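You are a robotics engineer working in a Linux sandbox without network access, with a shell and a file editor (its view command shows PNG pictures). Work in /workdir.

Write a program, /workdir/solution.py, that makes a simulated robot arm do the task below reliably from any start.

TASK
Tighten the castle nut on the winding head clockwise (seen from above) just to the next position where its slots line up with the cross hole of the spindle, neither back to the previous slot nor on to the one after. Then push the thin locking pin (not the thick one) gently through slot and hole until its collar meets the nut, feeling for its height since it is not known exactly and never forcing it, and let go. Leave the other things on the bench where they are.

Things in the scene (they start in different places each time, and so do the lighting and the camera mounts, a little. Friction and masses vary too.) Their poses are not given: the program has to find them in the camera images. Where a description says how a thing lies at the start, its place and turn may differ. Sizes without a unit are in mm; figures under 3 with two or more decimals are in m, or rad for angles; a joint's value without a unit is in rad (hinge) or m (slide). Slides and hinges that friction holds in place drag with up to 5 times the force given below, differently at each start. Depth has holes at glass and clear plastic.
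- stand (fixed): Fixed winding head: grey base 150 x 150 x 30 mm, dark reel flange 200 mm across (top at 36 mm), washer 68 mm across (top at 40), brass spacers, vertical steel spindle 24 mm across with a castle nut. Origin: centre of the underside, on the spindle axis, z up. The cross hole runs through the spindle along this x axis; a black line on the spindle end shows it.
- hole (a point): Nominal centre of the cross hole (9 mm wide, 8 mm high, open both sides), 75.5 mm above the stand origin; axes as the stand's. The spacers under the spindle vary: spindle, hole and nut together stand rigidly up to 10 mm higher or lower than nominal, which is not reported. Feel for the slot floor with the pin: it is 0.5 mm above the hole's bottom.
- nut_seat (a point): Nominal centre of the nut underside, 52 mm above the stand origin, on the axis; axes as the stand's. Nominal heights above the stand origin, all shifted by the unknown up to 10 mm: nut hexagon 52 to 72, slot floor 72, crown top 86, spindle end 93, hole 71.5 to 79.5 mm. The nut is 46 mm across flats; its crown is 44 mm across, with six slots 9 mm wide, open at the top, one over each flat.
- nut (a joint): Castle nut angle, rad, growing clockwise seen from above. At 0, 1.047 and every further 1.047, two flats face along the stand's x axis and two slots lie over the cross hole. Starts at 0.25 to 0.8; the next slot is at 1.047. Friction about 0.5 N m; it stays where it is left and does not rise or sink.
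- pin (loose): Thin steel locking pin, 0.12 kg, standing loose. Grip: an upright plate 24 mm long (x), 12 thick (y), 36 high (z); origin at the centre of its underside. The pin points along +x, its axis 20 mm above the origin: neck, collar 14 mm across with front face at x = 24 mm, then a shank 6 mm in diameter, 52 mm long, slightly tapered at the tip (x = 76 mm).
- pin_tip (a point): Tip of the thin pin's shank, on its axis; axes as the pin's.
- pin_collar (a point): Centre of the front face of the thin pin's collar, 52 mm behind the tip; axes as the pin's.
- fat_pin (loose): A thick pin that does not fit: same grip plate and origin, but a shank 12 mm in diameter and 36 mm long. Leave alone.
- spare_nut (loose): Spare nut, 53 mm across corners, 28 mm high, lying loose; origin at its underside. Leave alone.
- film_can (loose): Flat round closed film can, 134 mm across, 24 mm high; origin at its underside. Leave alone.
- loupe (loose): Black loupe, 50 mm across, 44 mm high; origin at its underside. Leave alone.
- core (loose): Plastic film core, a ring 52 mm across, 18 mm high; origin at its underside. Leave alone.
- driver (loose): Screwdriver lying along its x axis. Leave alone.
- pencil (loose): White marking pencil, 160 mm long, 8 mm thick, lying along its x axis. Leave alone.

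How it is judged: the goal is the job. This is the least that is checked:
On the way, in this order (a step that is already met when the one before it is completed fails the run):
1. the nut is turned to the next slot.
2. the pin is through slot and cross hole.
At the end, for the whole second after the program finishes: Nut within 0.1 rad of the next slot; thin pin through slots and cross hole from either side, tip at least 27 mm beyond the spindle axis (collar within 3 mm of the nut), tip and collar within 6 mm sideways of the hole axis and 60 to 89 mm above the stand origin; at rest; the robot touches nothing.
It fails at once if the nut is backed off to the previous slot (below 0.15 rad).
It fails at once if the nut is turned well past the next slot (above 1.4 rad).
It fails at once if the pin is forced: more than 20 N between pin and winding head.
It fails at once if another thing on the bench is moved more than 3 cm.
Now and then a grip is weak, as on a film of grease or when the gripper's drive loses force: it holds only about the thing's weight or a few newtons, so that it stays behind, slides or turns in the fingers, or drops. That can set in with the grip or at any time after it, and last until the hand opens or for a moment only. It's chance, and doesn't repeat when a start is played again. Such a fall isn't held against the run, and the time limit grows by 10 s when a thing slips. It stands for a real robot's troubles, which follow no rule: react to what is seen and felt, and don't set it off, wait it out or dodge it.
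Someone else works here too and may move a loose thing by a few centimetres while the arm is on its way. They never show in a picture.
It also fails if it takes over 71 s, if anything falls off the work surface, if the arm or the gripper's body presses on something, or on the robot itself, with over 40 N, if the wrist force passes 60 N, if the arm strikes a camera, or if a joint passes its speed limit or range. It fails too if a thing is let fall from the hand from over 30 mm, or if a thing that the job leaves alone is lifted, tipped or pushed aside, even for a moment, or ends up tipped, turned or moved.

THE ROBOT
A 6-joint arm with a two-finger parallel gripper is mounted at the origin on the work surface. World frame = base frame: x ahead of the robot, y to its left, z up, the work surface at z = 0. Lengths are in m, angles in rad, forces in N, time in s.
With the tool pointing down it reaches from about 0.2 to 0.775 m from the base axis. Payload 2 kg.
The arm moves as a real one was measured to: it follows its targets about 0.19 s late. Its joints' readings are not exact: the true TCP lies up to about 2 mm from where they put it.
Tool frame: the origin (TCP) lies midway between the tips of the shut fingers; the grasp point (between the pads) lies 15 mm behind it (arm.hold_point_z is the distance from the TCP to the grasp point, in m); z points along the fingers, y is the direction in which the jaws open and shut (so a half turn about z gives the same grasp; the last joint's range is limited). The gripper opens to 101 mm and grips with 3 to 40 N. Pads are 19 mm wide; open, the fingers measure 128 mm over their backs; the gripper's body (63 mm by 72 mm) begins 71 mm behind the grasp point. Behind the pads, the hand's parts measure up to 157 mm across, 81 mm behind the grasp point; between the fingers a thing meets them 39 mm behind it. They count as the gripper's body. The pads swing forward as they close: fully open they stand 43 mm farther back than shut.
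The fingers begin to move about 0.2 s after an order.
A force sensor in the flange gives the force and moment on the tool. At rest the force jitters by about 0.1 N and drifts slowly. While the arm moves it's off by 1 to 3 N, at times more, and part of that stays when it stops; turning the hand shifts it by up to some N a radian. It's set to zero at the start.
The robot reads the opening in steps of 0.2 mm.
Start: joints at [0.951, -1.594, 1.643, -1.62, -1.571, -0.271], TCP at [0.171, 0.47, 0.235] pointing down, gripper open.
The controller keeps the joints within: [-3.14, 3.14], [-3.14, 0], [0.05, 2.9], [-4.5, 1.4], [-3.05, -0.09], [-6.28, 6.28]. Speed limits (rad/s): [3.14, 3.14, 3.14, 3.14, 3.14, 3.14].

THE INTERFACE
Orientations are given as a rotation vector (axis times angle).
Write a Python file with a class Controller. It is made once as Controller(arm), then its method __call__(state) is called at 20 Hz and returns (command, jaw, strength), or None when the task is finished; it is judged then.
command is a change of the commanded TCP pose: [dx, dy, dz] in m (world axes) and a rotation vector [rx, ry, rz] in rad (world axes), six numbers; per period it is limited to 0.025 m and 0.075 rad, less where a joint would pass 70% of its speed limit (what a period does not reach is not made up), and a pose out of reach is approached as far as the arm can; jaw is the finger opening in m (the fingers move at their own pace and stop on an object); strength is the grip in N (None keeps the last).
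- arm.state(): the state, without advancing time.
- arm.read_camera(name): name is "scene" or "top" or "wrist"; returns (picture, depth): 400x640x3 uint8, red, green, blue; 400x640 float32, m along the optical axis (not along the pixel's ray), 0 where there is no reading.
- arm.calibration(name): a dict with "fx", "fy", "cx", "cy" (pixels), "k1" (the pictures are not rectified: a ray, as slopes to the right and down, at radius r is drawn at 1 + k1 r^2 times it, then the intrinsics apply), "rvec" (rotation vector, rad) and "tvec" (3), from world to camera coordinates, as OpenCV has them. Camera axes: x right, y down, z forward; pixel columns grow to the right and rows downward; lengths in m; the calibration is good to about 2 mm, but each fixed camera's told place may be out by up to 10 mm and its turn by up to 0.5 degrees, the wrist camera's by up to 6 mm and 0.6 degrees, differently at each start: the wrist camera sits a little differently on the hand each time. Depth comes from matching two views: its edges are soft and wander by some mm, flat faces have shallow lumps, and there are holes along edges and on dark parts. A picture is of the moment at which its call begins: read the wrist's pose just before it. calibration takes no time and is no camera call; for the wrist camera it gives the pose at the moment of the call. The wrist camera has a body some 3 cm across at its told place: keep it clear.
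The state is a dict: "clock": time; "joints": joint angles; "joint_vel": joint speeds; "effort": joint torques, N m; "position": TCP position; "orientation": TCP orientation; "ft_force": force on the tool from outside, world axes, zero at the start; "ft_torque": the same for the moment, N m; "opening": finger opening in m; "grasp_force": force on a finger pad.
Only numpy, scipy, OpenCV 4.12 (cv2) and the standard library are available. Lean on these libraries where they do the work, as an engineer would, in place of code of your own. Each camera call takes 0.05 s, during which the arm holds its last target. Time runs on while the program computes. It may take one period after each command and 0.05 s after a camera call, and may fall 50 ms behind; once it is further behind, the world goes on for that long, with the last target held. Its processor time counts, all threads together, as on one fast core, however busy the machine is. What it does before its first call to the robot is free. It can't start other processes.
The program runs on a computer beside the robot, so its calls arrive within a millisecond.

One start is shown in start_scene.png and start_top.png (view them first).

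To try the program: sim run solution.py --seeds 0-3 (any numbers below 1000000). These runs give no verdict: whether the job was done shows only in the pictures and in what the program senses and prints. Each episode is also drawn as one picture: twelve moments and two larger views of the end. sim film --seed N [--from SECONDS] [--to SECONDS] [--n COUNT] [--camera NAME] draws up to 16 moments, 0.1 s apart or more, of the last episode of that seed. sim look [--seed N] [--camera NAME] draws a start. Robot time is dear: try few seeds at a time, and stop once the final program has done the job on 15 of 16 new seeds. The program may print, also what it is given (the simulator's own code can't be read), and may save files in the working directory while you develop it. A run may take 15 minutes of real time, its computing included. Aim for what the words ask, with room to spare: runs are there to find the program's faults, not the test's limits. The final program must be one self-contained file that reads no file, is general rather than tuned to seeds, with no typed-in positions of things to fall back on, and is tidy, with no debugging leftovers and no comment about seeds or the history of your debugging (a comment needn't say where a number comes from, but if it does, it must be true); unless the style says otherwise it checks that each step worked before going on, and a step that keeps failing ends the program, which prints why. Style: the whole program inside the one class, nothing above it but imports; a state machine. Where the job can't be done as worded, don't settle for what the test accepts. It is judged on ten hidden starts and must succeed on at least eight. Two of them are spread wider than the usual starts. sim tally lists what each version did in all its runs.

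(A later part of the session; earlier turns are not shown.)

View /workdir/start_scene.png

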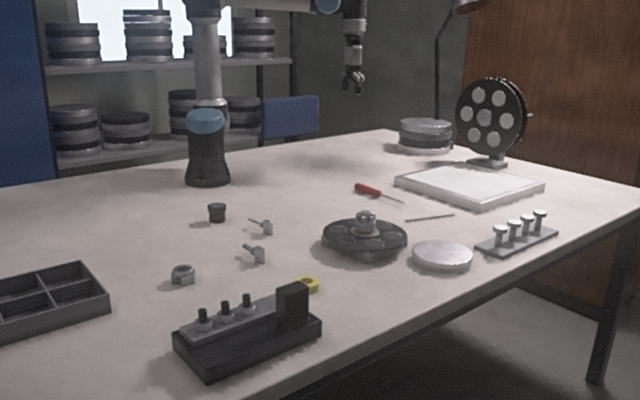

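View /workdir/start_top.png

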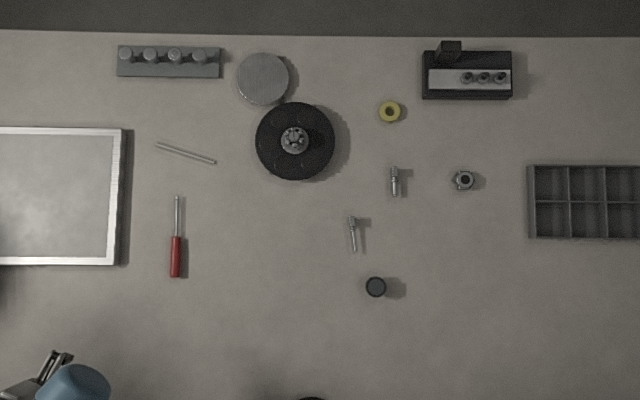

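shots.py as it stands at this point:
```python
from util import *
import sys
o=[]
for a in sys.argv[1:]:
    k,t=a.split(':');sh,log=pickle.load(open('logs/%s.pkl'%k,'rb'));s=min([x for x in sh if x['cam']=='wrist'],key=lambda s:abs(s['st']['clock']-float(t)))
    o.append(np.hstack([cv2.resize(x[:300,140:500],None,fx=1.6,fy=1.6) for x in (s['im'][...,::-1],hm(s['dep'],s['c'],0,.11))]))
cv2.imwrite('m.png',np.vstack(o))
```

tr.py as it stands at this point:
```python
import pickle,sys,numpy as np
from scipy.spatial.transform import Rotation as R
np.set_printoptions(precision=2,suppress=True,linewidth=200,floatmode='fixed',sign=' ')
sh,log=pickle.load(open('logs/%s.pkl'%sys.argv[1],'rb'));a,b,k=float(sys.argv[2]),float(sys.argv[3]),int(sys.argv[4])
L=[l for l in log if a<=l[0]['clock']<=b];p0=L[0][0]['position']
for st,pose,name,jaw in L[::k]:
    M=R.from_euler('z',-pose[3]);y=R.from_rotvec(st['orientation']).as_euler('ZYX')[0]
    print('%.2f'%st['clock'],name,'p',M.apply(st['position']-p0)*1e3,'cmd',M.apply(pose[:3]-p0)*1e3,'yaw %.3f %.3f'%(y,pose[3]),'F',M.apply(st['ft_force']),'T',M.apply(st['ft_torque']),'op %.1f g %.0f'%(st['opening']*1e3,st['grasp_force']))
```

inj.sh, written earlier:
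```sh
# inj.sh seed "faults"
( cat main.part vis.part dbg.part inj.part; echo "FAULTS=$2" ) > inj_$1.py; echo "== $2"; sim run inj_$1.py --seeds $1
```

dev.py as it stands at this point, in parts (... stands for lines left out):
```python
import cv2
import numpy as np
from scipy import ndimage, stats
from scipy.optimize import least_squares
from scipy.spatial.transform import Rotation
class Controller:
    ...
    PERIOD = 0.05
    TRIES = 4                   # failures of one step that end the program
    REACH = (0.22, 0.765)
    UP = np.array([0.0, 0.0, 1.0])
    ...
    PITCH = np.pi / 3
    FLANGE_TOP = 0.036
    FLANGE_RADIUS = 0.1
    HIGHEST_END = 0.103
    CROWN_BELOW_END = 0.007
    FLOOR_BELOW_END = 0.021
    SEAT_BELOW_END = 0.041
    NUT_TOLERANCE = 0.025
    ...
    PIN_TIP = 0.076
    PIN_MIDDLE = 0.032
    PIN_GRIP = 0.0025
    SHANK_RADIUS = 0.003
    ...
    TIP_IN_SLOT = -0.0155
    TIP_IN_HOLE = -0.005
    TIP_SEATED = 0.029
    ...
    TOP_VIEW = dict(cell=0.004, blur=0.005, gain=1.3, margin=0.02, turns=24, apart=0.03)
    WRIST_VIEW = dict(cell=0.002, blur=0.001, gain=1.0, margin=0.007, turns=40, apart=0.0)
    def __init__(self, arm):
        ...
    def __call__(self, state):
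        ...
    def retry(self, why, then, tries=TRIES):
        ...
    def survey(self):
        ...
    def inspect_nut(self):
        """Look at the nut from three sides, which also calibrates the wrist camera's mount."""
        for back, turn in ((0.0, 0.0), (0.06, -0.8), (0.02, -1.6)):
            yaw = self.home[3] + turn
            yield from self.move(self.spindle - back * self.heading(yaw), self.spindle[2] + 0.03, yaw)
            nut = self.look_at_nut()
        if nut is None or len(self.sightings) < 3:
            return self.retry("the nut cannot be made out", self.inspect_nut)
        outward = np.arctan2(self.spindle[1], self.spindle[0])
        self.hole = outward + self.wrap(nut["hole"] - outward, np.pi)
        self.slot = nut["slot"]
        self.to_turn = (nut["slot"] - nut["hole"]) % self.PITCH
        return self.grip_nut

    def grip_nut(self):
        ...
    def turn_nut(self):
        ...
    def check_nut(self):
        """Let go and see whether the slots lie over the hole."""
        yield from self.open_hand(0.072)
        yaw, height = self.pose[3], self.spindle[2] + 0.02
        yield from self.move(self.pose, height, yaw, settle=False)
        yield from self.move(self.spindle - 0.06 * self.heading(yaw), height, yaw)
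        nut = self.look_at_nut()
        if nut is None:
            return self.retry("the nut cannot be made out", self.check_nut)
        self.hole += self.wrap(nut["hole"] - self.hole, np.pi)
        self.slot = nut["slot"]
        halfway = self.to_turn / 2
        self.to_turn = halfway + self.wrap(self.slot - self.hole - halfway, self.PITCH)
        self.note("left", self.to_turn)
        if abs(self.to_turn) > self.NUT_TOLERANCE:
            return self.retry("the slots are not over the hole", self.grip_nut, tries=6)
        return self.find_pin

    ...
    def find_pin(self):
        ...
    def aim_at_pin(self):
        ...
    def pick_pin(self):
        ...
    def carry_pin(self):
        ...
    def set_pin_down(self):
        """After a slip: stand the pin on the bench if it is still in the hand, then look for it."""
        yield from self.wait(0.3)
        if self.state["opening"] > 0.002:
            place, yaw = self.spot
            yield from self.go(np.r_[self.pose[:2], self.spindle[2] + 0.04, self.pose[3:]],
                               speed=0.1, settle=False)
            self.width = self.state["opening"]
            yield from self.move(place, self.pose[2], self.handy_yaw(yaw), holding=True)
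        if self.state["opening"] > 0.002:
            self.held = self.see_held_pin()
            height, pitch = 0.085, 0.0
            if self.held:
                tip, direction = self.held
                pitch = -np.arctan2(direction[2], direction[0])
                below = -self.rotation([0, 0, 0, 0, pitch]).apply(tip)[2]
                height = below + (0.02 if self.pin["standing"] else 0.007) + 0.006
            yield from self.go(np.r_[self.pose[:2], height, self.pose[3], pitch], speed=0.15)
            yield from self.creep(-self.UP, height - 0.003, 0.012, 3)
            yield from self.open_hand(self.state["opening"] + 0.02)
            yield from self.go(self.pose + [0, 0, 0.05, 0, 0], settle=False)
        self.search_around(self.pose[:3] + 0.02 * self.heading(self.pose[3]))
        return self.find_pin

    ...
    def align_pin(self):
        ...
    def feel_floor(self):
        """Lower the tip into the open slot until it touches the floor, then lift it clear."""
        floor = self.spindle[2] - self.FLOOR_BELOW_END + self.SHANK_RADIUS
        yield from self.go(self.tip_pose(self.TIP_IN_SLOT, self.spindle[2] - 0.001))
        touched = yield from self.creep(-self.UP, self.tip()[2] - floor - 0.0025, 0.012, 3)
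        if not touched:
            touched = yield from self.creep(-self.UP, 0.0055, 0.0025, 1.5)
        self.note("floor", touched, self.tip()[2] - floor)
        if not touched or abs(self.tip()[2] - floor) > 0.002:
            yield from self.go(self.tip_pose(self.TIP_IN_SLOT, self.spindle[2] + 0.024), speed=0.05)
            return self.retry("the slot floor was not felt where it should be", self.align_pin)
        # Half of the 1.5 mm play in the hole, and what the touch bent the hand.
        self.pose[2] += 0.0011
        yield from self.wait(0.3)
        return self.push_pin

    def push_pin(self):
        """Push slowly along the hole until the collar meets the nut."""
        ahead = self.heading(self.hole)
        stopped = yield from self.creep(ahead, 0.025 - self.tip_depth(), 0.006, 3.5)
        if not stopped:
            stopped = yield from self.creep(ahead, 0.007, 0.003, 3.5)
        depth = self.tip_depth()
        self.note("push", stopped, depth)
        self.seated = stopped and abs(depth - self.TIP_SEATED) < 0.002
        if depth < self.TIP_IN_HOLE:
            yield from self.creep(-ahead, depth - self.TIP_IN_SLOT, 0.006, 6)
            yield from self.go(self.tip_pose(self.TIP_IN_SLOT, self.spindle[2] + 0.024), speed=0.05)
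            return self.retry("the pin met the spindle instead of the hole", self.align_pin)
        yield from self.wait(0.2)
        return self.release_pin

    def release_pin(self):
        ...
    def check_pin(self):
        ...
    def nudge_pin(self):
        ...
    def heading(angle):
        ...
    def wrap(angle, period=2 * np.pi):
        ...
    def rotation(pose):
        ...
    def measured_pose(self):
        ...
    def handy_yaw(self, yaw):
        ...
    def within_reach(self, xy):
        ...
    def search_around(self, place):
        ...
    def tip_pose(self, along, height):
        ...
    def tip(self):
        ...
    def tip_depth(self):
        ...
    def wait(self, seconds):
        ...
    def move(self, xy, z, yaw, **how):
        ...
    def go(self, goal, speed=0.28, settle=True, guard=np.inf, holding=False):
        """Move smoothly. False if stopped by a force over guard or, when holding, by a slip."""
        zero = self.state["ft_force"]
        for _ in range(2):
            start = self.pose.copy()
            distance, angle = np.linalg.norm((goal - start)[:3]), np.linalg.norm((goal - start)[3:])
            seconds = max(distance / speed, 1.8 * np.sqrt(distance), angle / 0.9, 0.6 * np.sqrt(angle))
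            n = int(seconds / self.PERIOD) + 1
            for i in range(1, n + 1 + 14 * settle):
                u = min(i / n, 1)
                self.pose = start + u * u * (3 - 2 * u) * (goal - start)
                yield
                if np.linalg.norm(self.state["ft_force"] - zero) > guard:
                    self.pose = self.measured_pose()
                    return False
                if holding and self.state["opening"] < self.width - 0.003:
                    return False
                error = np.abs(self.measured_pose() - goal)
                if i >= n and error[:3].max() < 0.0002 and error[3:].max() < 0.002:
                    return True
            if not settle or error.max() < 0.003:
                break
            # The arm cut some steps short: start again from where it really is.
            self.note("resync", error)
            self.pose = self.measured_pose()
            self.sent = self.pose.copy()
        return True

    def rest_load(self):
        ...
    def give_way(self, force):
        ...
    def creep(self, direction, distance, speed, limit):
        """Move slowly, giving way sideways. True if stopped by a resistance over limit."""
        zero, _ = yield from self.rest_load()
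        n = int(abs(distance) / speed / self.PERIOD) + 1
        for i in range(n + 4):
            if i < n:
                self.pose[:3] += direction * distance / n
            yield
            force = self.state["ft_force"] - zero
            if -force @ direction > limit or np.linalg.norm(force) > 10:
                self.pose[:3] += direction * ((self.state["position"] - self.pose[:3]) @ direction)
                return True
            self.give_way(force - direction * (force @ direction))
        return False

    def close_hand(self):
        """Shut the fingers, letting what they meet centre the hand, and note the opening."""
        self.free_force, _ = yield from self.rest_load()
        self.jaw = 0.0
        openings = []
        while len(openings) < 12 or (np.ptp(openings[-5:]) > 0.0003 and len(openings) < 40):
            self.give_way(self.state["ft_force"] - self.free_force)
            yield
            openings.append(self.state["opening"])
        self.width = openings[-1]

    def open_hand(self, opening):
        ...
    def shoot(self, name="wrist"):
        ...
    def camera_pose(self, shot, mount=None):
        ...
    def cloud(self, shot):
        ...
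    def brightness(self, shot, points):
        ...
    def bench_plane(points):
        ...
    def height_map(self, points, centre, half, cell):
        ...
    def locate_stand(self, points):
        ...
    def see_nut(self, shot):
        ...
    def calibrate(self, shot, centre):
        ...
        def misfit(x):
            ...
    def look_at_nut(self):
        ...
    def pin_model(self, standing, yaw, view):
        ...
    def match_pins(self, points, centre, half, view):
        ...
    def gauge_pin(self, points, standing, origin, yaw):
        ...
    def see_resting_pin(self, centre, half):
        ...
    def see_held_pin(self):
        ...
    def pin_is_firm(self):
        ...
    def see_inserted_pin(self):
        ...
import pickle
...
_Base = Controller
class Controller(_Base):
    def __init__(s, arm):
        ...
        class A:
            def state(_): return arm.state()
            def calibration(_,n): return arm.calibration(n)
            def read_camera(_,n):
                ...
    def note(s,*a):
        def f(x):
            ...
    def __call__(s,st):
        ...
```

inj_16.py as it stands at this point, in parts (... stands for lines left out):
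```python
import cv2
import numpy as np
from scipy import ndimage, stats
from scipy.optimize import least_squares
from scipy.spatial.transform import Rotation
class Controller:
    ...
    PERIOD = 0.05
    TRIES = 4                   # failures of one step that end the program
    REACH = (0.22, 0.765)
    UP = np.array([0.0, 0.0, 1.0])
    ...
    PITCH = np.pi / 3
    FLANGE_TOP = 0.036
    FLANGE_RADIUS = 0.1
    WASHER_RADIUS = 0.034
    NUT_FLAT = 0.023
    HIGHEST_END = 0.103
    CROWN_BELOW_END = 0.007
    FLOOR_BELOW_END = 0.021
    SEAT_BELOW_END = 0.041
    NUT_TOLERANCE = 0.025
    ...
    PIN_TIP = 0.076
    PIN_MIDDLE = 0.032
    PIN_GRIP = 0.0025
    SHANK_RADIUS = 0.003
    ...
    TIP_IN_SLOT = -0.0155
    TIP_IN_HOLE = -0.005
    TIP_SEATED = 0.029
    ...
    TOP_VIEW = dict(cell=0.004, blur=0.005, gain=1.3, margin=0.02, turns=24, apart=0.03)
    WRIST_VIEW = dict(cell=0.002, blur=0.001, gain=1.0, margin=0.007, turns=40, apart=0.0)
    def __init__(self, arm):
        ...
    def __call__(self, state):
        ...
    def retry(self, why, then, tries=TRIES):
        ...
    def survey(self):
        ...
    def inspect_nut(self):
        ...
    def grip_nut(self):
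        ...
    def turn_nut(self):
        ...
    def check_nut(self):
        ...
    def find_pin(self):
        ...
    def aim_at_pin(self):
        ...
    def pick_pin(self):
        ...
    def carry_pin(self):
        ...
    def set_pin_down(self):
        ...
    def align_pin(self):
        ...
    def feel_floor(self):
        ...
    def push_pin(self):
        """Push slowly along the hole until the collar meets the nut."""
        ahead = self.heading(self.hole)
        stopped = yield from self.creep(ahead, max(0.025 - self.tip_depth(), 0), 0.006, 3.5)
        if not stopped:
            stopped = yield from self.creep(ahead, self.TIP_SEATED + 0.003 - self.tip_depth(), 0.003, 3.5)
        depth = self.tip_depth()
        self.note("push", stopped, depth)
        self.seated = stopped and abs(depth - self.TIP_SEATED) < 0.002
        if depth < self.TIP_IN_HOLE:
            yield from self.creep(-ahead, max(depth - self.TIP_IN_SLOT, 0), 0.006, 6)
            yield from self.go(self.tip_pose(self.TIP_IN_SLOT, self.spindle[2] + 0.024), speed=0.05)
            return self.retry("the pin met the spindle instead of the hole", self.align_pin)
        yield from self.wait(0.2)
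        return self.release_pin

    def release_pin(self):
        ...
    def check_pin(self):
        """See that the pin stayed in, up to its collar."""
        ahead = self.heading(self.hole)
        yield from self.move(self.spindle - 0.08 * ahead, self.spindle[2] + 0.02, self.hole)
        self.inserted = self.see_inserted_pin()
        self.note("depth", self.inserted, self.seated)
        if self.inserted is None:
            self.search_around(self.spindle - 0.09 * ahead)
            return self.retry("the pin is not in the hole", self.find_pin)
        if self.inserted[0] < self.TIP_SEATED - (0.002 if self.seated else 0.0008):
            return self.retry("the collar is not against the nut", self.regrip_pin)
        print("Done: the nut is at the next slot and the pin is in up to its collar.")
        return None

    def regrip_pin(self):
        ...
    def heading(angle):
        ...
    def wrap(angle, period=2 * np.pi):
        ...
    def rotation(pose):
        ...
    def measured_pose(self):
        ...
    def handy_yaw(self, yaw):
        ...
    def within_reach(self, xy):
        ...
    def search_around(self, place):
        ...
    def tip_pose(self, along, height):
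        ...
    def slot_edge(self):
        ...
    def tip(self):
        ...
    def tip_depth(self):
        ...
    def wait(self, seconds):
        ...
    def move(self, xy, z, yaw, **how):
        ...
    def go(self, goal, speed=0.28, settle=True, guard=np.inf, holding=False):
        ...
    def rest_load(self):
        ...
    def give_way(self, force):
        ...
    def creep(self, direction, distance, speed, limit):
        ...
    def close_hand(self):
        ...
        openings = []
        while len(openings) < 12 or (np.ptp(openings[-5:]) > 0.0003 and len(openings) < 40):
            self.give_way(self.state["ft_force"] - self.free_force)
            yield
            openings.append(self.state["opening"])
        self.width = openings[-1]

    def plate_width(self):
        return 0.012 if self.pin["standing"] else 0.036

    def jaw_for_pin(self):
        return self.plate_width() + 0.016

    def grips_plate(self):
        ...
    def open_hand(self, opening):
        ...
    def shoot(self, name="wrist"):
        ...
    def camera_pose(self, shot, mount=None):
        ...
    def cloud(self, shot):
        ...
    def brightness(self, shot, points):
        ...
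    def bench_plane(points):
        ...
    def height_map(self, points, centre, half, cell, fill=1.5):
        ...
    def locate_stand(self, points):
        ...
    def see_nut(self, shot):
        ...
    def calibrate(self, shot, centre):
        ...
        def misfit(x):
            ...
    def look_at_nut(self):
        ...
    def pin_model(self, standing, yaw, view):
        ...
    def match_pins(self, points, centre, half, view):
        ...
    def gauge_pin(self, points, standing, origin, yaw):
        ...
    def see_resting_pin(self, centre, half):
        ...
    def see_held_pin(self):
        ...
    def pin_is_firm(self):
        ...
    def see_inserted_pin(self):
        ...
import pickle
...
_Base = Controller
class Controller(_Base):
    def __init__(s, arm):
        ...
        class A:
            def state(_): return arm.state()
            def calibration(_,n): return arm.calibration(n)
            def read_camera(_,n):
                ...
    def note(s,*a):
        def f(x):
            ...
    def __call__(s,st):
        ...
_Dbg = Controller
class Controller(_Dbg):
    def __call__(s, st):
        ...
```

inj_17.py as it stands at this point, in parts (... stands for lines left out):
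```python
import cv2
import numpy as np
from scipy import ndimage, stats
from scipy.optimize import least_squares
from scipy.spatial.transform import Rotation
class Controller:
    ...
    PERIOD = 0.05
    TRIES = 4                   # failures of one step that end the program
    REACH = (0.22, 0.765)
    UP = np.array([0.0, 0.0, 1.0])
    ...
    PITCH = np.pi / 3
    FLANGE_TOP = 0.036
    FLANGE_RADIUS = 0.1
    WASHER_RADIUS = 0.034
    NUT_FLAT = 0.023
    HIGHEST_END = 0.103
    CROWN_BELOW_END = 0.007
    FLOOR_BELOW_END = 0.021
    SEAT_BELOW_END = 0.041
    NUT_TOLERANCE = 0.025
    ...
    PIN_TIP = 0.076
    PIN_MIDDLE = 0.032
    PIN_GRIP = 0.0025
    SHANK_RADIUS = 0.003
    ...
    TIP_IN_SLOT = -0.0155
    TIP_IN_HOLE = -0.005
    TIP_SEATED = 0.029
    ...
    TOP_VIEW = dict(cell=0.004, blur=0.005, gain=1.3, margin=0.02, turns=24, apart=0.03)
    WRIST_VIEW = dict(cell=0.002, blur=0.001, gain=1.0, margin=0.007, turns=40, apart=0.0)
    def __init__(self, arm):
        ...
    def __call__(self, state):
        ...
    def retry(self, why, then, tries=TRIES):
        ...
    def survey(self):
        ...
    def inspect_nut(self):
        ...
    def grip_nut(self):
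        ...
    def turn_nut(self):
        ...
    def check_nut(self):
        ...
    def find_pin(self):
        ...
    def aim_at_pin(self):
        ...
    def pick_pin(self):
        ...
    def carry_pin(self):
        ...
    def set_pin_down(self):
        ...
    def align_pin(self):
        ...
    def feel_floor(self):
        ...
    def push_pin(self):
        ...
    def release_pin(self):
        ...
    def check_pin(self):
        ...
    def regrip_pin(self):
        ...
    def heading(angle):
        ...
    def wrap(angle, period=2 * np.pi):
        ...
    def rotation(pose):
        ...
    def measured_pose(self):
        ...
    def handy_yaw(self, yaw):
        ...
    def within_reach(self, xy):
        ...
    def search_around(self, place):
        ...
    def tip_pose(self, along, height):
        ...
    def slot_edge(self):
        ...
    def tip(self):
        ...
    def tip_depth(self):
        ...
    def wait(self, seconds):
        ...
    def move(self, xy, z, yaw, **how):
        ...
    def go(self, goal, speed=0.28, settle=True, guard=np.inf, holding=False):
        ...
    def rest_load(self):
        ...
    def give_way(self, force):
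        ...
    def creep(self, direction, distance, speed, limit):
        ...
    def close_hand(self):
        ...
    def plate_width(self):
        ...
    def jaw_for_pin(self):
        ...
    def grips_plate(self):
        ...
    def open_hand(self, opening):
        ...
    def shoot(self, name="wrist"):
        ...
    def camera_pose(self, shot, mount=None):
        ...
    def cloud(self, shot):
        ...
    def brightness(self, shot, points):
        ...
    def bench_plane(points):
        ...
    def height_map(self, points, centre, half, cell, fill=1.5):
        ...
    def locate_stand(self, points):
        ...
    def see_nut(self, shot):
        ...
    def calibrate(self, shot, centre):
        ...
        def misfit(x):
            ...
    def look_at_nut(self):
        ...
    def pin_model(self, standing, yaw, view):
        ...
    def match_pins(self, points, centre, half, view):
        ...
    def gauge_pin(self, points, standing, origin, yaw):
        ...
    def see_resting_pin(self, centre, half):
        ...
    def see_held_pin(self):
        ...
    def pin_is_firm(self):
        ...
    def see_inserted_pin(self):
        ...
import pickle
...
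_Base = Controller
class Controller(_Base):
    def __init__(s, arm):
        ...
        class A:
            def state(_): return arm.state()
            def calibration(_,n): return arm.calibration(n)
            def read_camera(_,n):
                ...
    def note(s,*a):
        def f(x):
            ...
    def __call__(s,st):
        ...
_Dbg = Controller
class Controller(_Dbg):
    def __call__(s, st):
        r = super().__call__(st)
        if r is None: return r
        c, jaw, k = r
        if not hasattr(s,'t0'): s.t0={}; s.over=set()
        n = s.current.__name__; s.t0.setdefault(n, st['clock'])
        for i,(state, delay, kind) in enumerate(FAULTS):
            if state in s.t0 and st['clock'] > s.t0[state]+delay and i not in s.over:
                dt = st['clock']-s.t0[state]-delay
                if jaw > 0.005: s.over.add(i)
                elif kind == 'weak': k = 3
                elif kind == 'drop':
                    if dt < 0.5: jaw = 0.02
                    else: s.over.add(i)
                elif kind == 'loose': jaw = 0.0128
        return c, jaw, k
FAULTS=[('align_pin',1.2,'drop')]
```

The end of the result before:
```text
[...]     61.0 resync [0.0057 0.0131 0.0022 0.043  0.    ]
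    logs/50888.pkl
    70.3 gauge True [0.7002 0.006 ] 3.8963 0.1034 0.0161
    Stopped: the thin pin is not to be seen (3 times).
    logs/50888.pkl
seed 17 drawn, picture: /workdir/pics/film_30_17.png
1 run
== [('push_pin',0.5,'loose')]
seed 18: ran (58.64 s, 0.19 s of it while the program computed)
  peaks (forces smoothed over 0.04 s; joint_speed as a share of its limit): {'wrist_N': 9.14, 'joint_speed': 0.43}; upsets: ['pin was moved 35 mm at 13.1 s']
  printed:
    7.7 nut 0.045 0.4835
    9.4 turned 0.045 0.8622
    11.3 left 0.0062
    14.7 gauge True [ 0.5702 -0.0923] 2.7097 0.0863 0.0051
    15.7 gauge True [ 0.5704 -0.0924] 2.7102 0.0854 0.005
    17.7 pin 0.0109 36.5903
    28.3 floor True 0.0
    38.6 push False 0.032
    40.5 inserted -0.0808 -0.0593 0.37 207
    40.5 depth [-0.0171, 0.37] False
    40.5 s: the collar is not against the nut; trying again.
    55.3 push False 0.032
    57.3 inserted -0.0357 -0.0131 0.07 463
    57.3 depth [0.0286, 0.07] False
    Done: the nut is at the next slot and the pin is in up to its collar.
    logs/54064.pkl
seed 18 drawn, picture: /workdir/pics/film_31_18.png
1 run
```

```bash
cd /workdir; python3 -c "
import pickle
sh,log=pickle.load(open('logs/50888.pkl','rb'));print([(s['tag'],round(s['st']['clock'],1)) for s in sh if s['cam']=='wrist'])"; python3 shots.py 50888:27.5 50888:28.6 54064:57.3; python3 tr.py 54064 53 55.8 3; python3 tr.py 54064 28.6 31 4
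```

View /workdir/m.png

```text
[('inspect_nut', 3.0), ('inspect_nut', 4.4), ('inspect_nut', 5.8), ('check_nut', 12.3), ('find_pin', 16.4), ('aim_at_pin', 17.4), ('pick_pin', 20.9), ('align_pin', 24.4), ('align_pin', 25.2), ('align_pin', 25.2), ('align_pin', 25.9), ('find_pin', 30.9), ('find_pin', 32.3), ('find_pin', 34.0), ('find_pin', 42.3), ('find_pin', 44.7), ('find_pin', 50.1), ('find_pin', 51.4), ('find_pin', 61.7), ('find_pin', 64.3), ('find_pin', 68.0), ('find_pin', 70.3)]
53.04 push_pin p [ 0.00  0.00  0.00] cmd [ 0.71  0.11  0.13] yaw -0.499 -0.499 F [ 1.69  1.65 -1.72] T [ 0.00 -0.01 -0.09] op 10.9 g 35
53.19 push_pin p [ 0.42  0.01  0.01] cmd [ 1.15  0.11  0.13] yaw -0.499 -0.499 F [ 1.92  1.59 -1.48] T [ 0.01 -0.01 -0.10] op 10.9 g 35
53.34 push_pin p [ 0.84  0.01 -0.00] cmd [ 1.60  0.11  0.13] yaw -0.499 -0.499 F [ 2.00  1.86 -1.81] T [ 0.00 -0.02 -0.08] op 10.9 g 35
53.49 push_pin p [ 1.28  0.00  0.00] cmd [ 2.05  0.11  0.13] yaw -0.499 -0.499 F [ 1.96  1.63 -1.99] T [-0.00 -0.02 -0.08] op 10.9 g 35
53.64 push_pin p [ 1.75  0.02  0.01] cmd [ 2.49  0.11  0.13] yaw -0.499 -0.499 F [ 1.75  1.18 -1.76] T [-0.02 -0.02 -0.09] op 10.9 g 35
53.79 push_pin p [ 2.19  0.01  0.00] cmd [ 2.94  0.11  0.13] yaw -0.499 -0.499 F [ 2.34  1.10 -1.67] T [-0.01 -0.01 -0.09] op 10.9 g 35
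53.94 push_pin p [ 2.65  0.00  0.02] cmd [ 3.39  0.11  0.13] yaw -0.499 -0.499 F [ 2.49  1.22 -1.56] T [ 0.00 -0.02 -0.09] op 10.9 g 35
54.09 push_pin p [ 3.08  0.01 -0.00] cmd [ 3.83  0.11  0.13] yaw -0.499 -0.499 F [ 2.05  1.09 -1.46] T [ 0.00 -0.01 -0.08] op 10.9 g 35
54.24 push_pin p [ 3.53  0.00 -0.01] cmd [ 4.28  0.11  0.13] yaw -0.499 -0.499 F [ 1.90  1.50 -1.82] T [-0.01 -0.01 -0.08] op 10.9 g 35
54.39 push_pin p [ 3.98  0.02  0.02] cmd [ 4.73  0.11  0.13] yaw -0.499 -0.499 F [ 1.86  1.43 -1.58] T [-0.00 -0.02 -0.07] op 10.9 g 35
54.54 push_pin p [ 4.42  0.01  0.00] cmd [ 5.17  0.11  0.13] yaw -0.499 -0.499 F [ 1.79  1.28 -1.52] T [ 0.01 -0.01 -0.08] op 10.9 g 35
54.69 push_pin p [ 4.87  0.01 -0.00] cmd [ 5.62  0.11  0.13] yaw -0.499 -0.499 F [ 2.16  1.47 -1.30] T [ 0.01 -0.01 -0.09] op 10.9 g 35
54.84 push_pin p [ 5.31  0.01 -0.01] cmd [ 6.07  0.11  0.13] yaw -0.499 -0.499 F [ 2.24  1.71 -1.23] T [ 0.01 -0.00 -0.10] op 10.9 g 35
54.99 push_pin p [ 5.76  0.01 -0.01] cmd [ 6.52  0.11  0.13] yaw -0.499 -0.499 F [ 2.39  1.51 -1.23] T [ 0.01 -0.00 -0.10] op 10.9 g 35
55.14 push_pin p [ 6.03  0.01 -0.05] cmd [ 6.66  0.11  0.13] yaw -0.499 -0.499 F [ 0.07  1.39 -1.02] T [ 0.00  0.66 -0.09] op 10.9 g 35
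55.29 push_pin p [ 6.08  0.01 -0.14] cmd [ 6.66  0.11  0.13] yaw -0.499 -0.499 F [-1.27  1.62 -0.82] T [-0.01  1.07 -0.10] op 10.9 g 35
55.44 push_pin p [ 6.10  0.01 -0.16] cmd [ 6.66  0.11  0.13] yaw -0.499 -0.499 F [-1.47  1.33 -0.79] T [-0.03  1.18 -0.09] op 10.9 g 35
55.59 release_pin p [ 6.10  0.02 -0.15] cmd [ 6.66  0.11  0.13] yaw -0.499 -0.499 F [-1.55  1.26 -0.59] T [-0.04  1.21 -0.08] op 10.9 g 35
55.74 release_pin p [ 6.45  0.04 -0.02] cmd [ 6.66  0.11  0.13] yaw -0.499 -0.499 F [ 2.55  1.39  0.46] T [ 0.02 -0.02 -0.09] op 16.0 g 0
28.64 push_pin p [ 0.00  0.00  0.00] cmd [ 0.07  0.08  0.32] yaw -0.499 -0.499 F [ 2.75  2.00 -1.47] T [ 0.01 -0.01 -0.12] op 10.9 g 36
28.84 push_pin p [-0.01 -0.01  0.17] cmd [ 0.37  0.08  0.32] yaw -0.499 -0.499 F [ 2.67  1.84 -1.56] T [-0.00  0.01 -0.13] op 10.9 g 36
29.04 push_pin p [ 0.32 -0.01  0.18] cmd [ 1.56  0.08  0.32] yaw -0.499 -0.499 F [ 2.63  2.09 -1.65] T [-0.01  0.00 -0.12] op 10.9 g 36
29.24 push_pin p [ 1.35 -0.01  0.20] cmd [ 2.75  0.08  0.32] yaw -0.499 -0.499 F [ 2.52  2.00 -1.55] T [ 0.01 -0.01 -0.11] op 10.9 g 36
29.44 push_pin p [ 2.55  0.02  0.24] cmd [ 3.94  0.08  0.32] yaw -0.499 -0.499 F [ 2.85  2.21 -0.13] T [ 0.01 -0.01 -0.12] op 12.8 g 0
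29.64 push_pin p [ 3.77  0.07  0.29] cmd [ 5.13  0.08  0.32] yaw -0.499 -0.499 F [ 2.44  2.19 -0.05] T [-0.00 -0.01 -0.11] op 12.8 g 0
29.84 push_pin p [ 4.96  0.07  0.31] cmd [ 6.32  0.08  0.32] yaw -0.499 -0.499 F [ 2.44  2.02  0.03] T [ 0.01 -0.02 -0.10] op 12.8 g 0
30.04 push_pin p [ 6.17  0.07  0.30] cmd [ 7.52  0.08  0.32] yaw -0.499 -0.499 F [ 2.92  1.96 -0.36] T [ 0.00 -0.01 -0.12] op 12.8 g 0
30.24 push_pin p [ 7.36  0.07  0.31] cmd [ 8.71  0.08  0.32] yaw -0.499 -0.499 F [ 2.90  2.24  0.17] T [ 0.01 -0.00 -0.13] op 12.8 g 0
30.44 push_pin p [ 8.55  0.06  0.30] cmd [ 9.90  0.08  0.32] yaw -0.499 -0.499 F [ 2.40  1.86 -0.03] T [-0.00 -0.01 -0.11] op 12.8 g 0
30.64 push_pin p [ 9.74  0.06  0.30] cmd [ 11.09   0.08   0.32] yaw -0.499 -0.499 F [ 2.43  2.02 -0.33] T [ 0.00 -0.01 -0.11] op 12.8 g 0
30.84 push_pin p [ 10.92   0.06   0.30] cmd [ 12.28   0.08   0.32] yaw -0.499 -0.499 F [ 2.27  1.70  0.10] T [ 0.01 -0.01 -0.10] op 12.8 g 0
```

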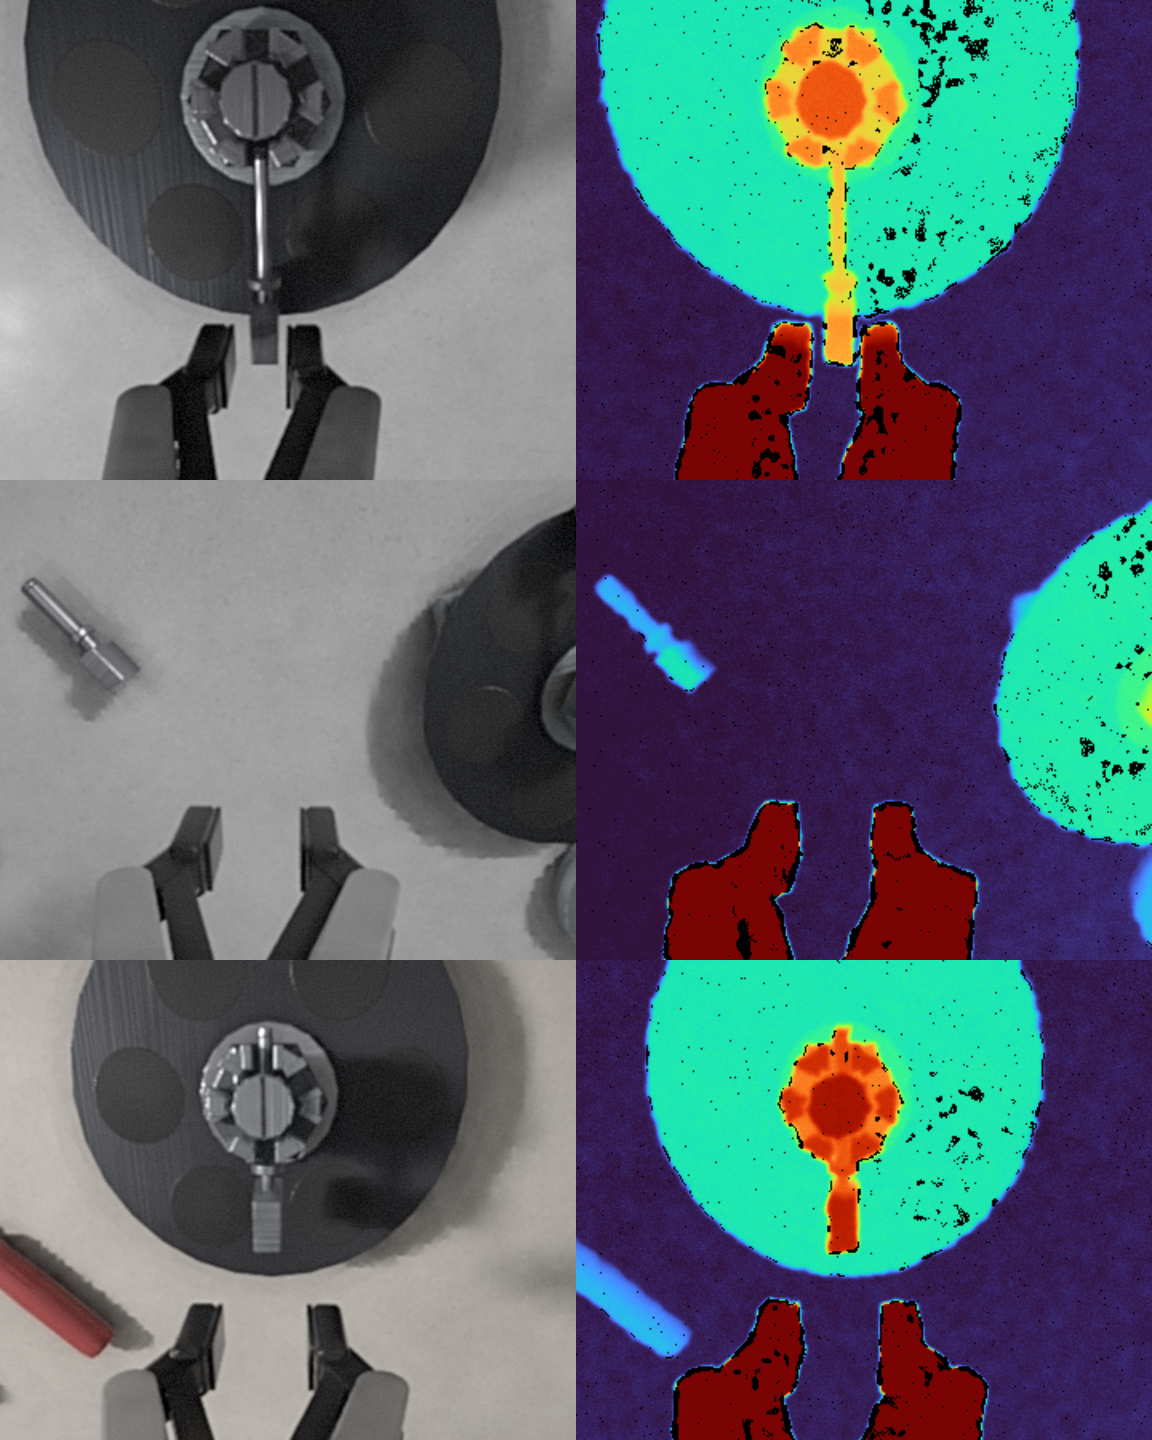

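```bash
cd /workdir; python3 - <<'E'
s=open('main.part').read()
s=s.replace('''        yield from self.wait(0.3)
        if self.state["opening"] < 0.002 and''','''        yield from self.wait_for_fingers()
        if self.state["opening"] < 0.002 and''')
s=s.replace('''self.handy_yaw(yaw), holding=True)
''','''self.handy_yaw(yaw), holding=True)
            yield from self.wait_for_fingers()
''')
s=s.replace('''    def plate_width(''','''    def wait_for_fingers(self):
        """Until the closing fingers press steadily on something or on each other."""
        openings = []
        for _ in range(24):
            yield
            openings.append(self.state["opening"])
            if (len(openings) >= 5 and np.ptp(openings[-5:]) < 0.0003
                    and (openings[-1] < 0.002 or self.state["grasp_force"] > 0.5)):
                break

    def lost_pin(self):
        return self.state["opening"] < self.width - 0.003

    def plate_width(''')
a=s.index("        openings = []\n        while");b=s.index("        self.width = openings[-1]")
s=s[:a]+'''        for _ in range(12):
            self.give_way(self.state["ft_force"] - self.free_force)
            yield
        yield from self.wait_for_fingers()
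'''+s[b:].replace("self.width = openings[-1]",'self.width = self.state["opening"]',1)
s=s.replace('if holding and self.state["opening"] < self.width - 0.003:','if holding and self.lost_pin():')
s=s.replace('''                return True
            self.give_way(force - direction''','''                return True
            if self.lost_pin():
                break
            self.give_way(force - direction''')
s=s.replace("Move slowly, giving way sideways.","Move the held pin slowly, giving way sideways.")
s=s.replace("self.TIP_SEATED + 0.003 - self.tip_depth(), 0.003","self.TIP_SEATED + 0.007 - self.tip_depth(), 0.003")
s=s.replace("        if not stopped:\n            stopped = yield from self.creep(ahead, self.TIP_S","        if not stopped and not self.lost_pin():\n            stopped = yield from self.creep(ahead, self.TIP_S")
s=s.replace("stopped and abs(depth - self.TIP_SEATED) < 0.002","stopped and depth > self.TIP_SEATED - 0.002").replace("(0.002 if self.seated else 0.0008)","(0.0015 if self.seated else 0.0005)")
s=s.replace('''        for back, turn in ((0.0, 0.0)''','''        views = []
        for back, turn in ((0.0, 0.0)''').replace('''            nut = self.look_at_nut()
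        if nut is None or len(self.sightings) < 3:
            return self.retry("the nut cannot be made out", self.inspect_nut)
''','''            views.append(self.look_at_nut())
        if None in views:
            return self.retry("the nut cannot be made out", self.inspect_nut)
''').replace('''outward + self.wrap(nut["hole"] - outward, np.pi)
        self.slot = nut["slot"]
        self.to_turn = (nut["slot"] - nut["hole"]) % self.PITCH
''','''outward + self.wrap(views[-1]["hole"] - outward, np.pi)
        self.to_turn = np.median([(view["slot"] - view["hole"]) % self.PITCH for view in views])
        self.slot = self.hole + self.to_turn
''')
open('main.part','w').write(s)
s=open('dbg.part').read()
s+='''    def check_pin(s):
        r = yield from super().check_pin()
        if r is None and LINGER:
            yield from s.wait(3); s.note("later", s.see_inserted_pin())
        return r
LINGER=True
'''
open('dbg.part','w').write(s)
E
bash inj.sh 17 "[('align_pin',1.2,'drop')]"; bash inj.sh 19 "[('carry_pin',2.9,'drop')]"; bash inj.sh 20 "[('feel_floor',1.0,'weak')]"
```

```text
== [('align_pin',1.2,'drop')]
seed 17: ran (49.13 s, 0.17 s of it while the program computed)
  peaks (forces smoothed over 0.04 s; joint_speed as a share of its limit): {'wrist_N': 6.9, 'joint_speed': 0.47}
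  printed:
    8.6 nut 0.045 0.5825
    10.6 turned 0.045 0.6864
    12.4 left -0.0156
    16.5 gauge True [ 0.5498 -0.122 ] 2.6703 0.0861 0.0046
    17.5 gauge True [ 0.5494 -0.1222] 2.676 0.086 0.005
    19.8 pin 0.0109 36.2672
    26.3 s: the pin moved in the fingers; trying again.
    28.4 inserted -0.0837 -0.061 0.175 300
    28.4 depth [-0.0193, 0.175] False
    28.4 s: the collar is not against the nut; trying again.
    42.7 push True 0.0308
    44.7 inserted -0.0343 -0.0123 0.075 498
    44.7 depth [0.0297, 0.075] True
    Done: the nut is at the next slot and the pin is in up to its collar.
    47.8 inserted -0.0344 -0.0123 0.08 473
    47.8 later [0.0296, 0.08]
    logs/50888.pkl
seed 17 drawn, picture: /workdir/pics/film_32_17.png
1 run
== [('carry_pin',2.9,'drop')]
seed 19: ran (57.64 s, 1.44 s of it while the program computed)
  peaks (forces smoothed over 0.04 s; joint_speed as a share of its limit): {'wrist_N': 11.65, 'joint_speed': 0.55}
  printed:
    8.3 nut 0.045 0.3976
    9.8 turned 0.045 0.9994
    11.6 left -0.0064
    14.2 gauge True [ 0.6393 -0.2798] 3.4043 0.0845 0.005
    15.2 gauge True [ 0.6395 -0.28  ] 3.405 0.0866 0.0046
    17.4 pin 0.0109 37.218
    22.8 s: the pin moved in the fingers; trying again.
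    24.5 depth None False
    24.5 s: the pin is not in the hole; trying again.
    25.5 gauge True [0.4933 0.1209] 2.7569 0.0754 0.0147
    25.5 gauge True [ 0.4015 -0.0337] 2.4418 0.0798 0.0155
    25.5 gauge True [0.3444 0.1042] 5.8381 0.1063 0.018
    26.9 gauge True [0.4785 0.1289] 5.6399 0.1015 0.0165
    28.6 s: the thin pin is not to be seen; trying again.
    34.2 gauge True [0.4807 0.1284] 2.9329 0.0763 0.0145
    34.2 gauge True [ 0.3907 -0.0276] 2.277 0.0784 0.0151
    37.1 gauge True [ 0.4742 -0.1355] 3.5033 0.0703 0.0095
    42.1 s: the thin pin is not to be seen; trying again.
    50.5 gauge True [ 0.4739 -0.1353] 3.5076 0.0691 0.01
    53.0 gauge True [0.5021 0.115 ] 2.6017 0.0731 0.014
    53.0 gauge True [0.3657 0.0899] 4.4925 0.1037 0.0163
    Stopped: the thin pin is not to be seen (3 times).
    logs/31124.pkl
seed 19 drawn, picture: /workdir/pics/film_33_19.png
1 run
== [('feel_floor',1.0,'weak')]
seed 20: ran (70.68 s, 0.28 s of it while the program computed)
  peaks (forces smoothed over 0.04 s; joint_speed as a share of its limit): {'wrist_N': 15.22, 'joint_speed': 0.52}; upsets: ['pin was moved 26 mm at 13.7 s']
  printed:
    8.3 nut 0.045 0.7478
    10.6 turned 0.045 1.1395
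    12.5 left 0.0165
    15.1 gauge True [ 0.5029 -0.1786] 3.0442 0.0858 0.0049
    16.5 gauge True [ 0.5016 -0.1782] 3.0361 0.0855 0.0051
    18.8 pin 0.0109 36.1507
    30.8 floor False -0.003
    32.1 s: the slot floor was not felt where it should be; trying again.
    32.1 s: the pin moved in the fingers; trying again.
    41.0 gauge True [ 0.5014 -0.1786] 3.0281 0.0842 0.0044
    42.1 gauge True [ 0.5009 -0.1783] 3.039 0.0857 0.0047
    44.4 pin 0.0109 36.0421
    55.0 floor True -0.0002
    64.3 push True 0.0288
    66.3 inserted -0.0349 -0.0125 0.075 465
    66.3 depth [0.0293, 0.075] True
    Done: the nut is at the next slot and the pin is in up to its collar.
    logs/94022.pkl
    69.3 inserted -0.0346 -0.0127 0.07 454
    69.3 later [0.0293, 0.07]
    logs/94022.pkl
seed 20 drawn, picture: /workdir/pics/film_34_20.png
1 run
```

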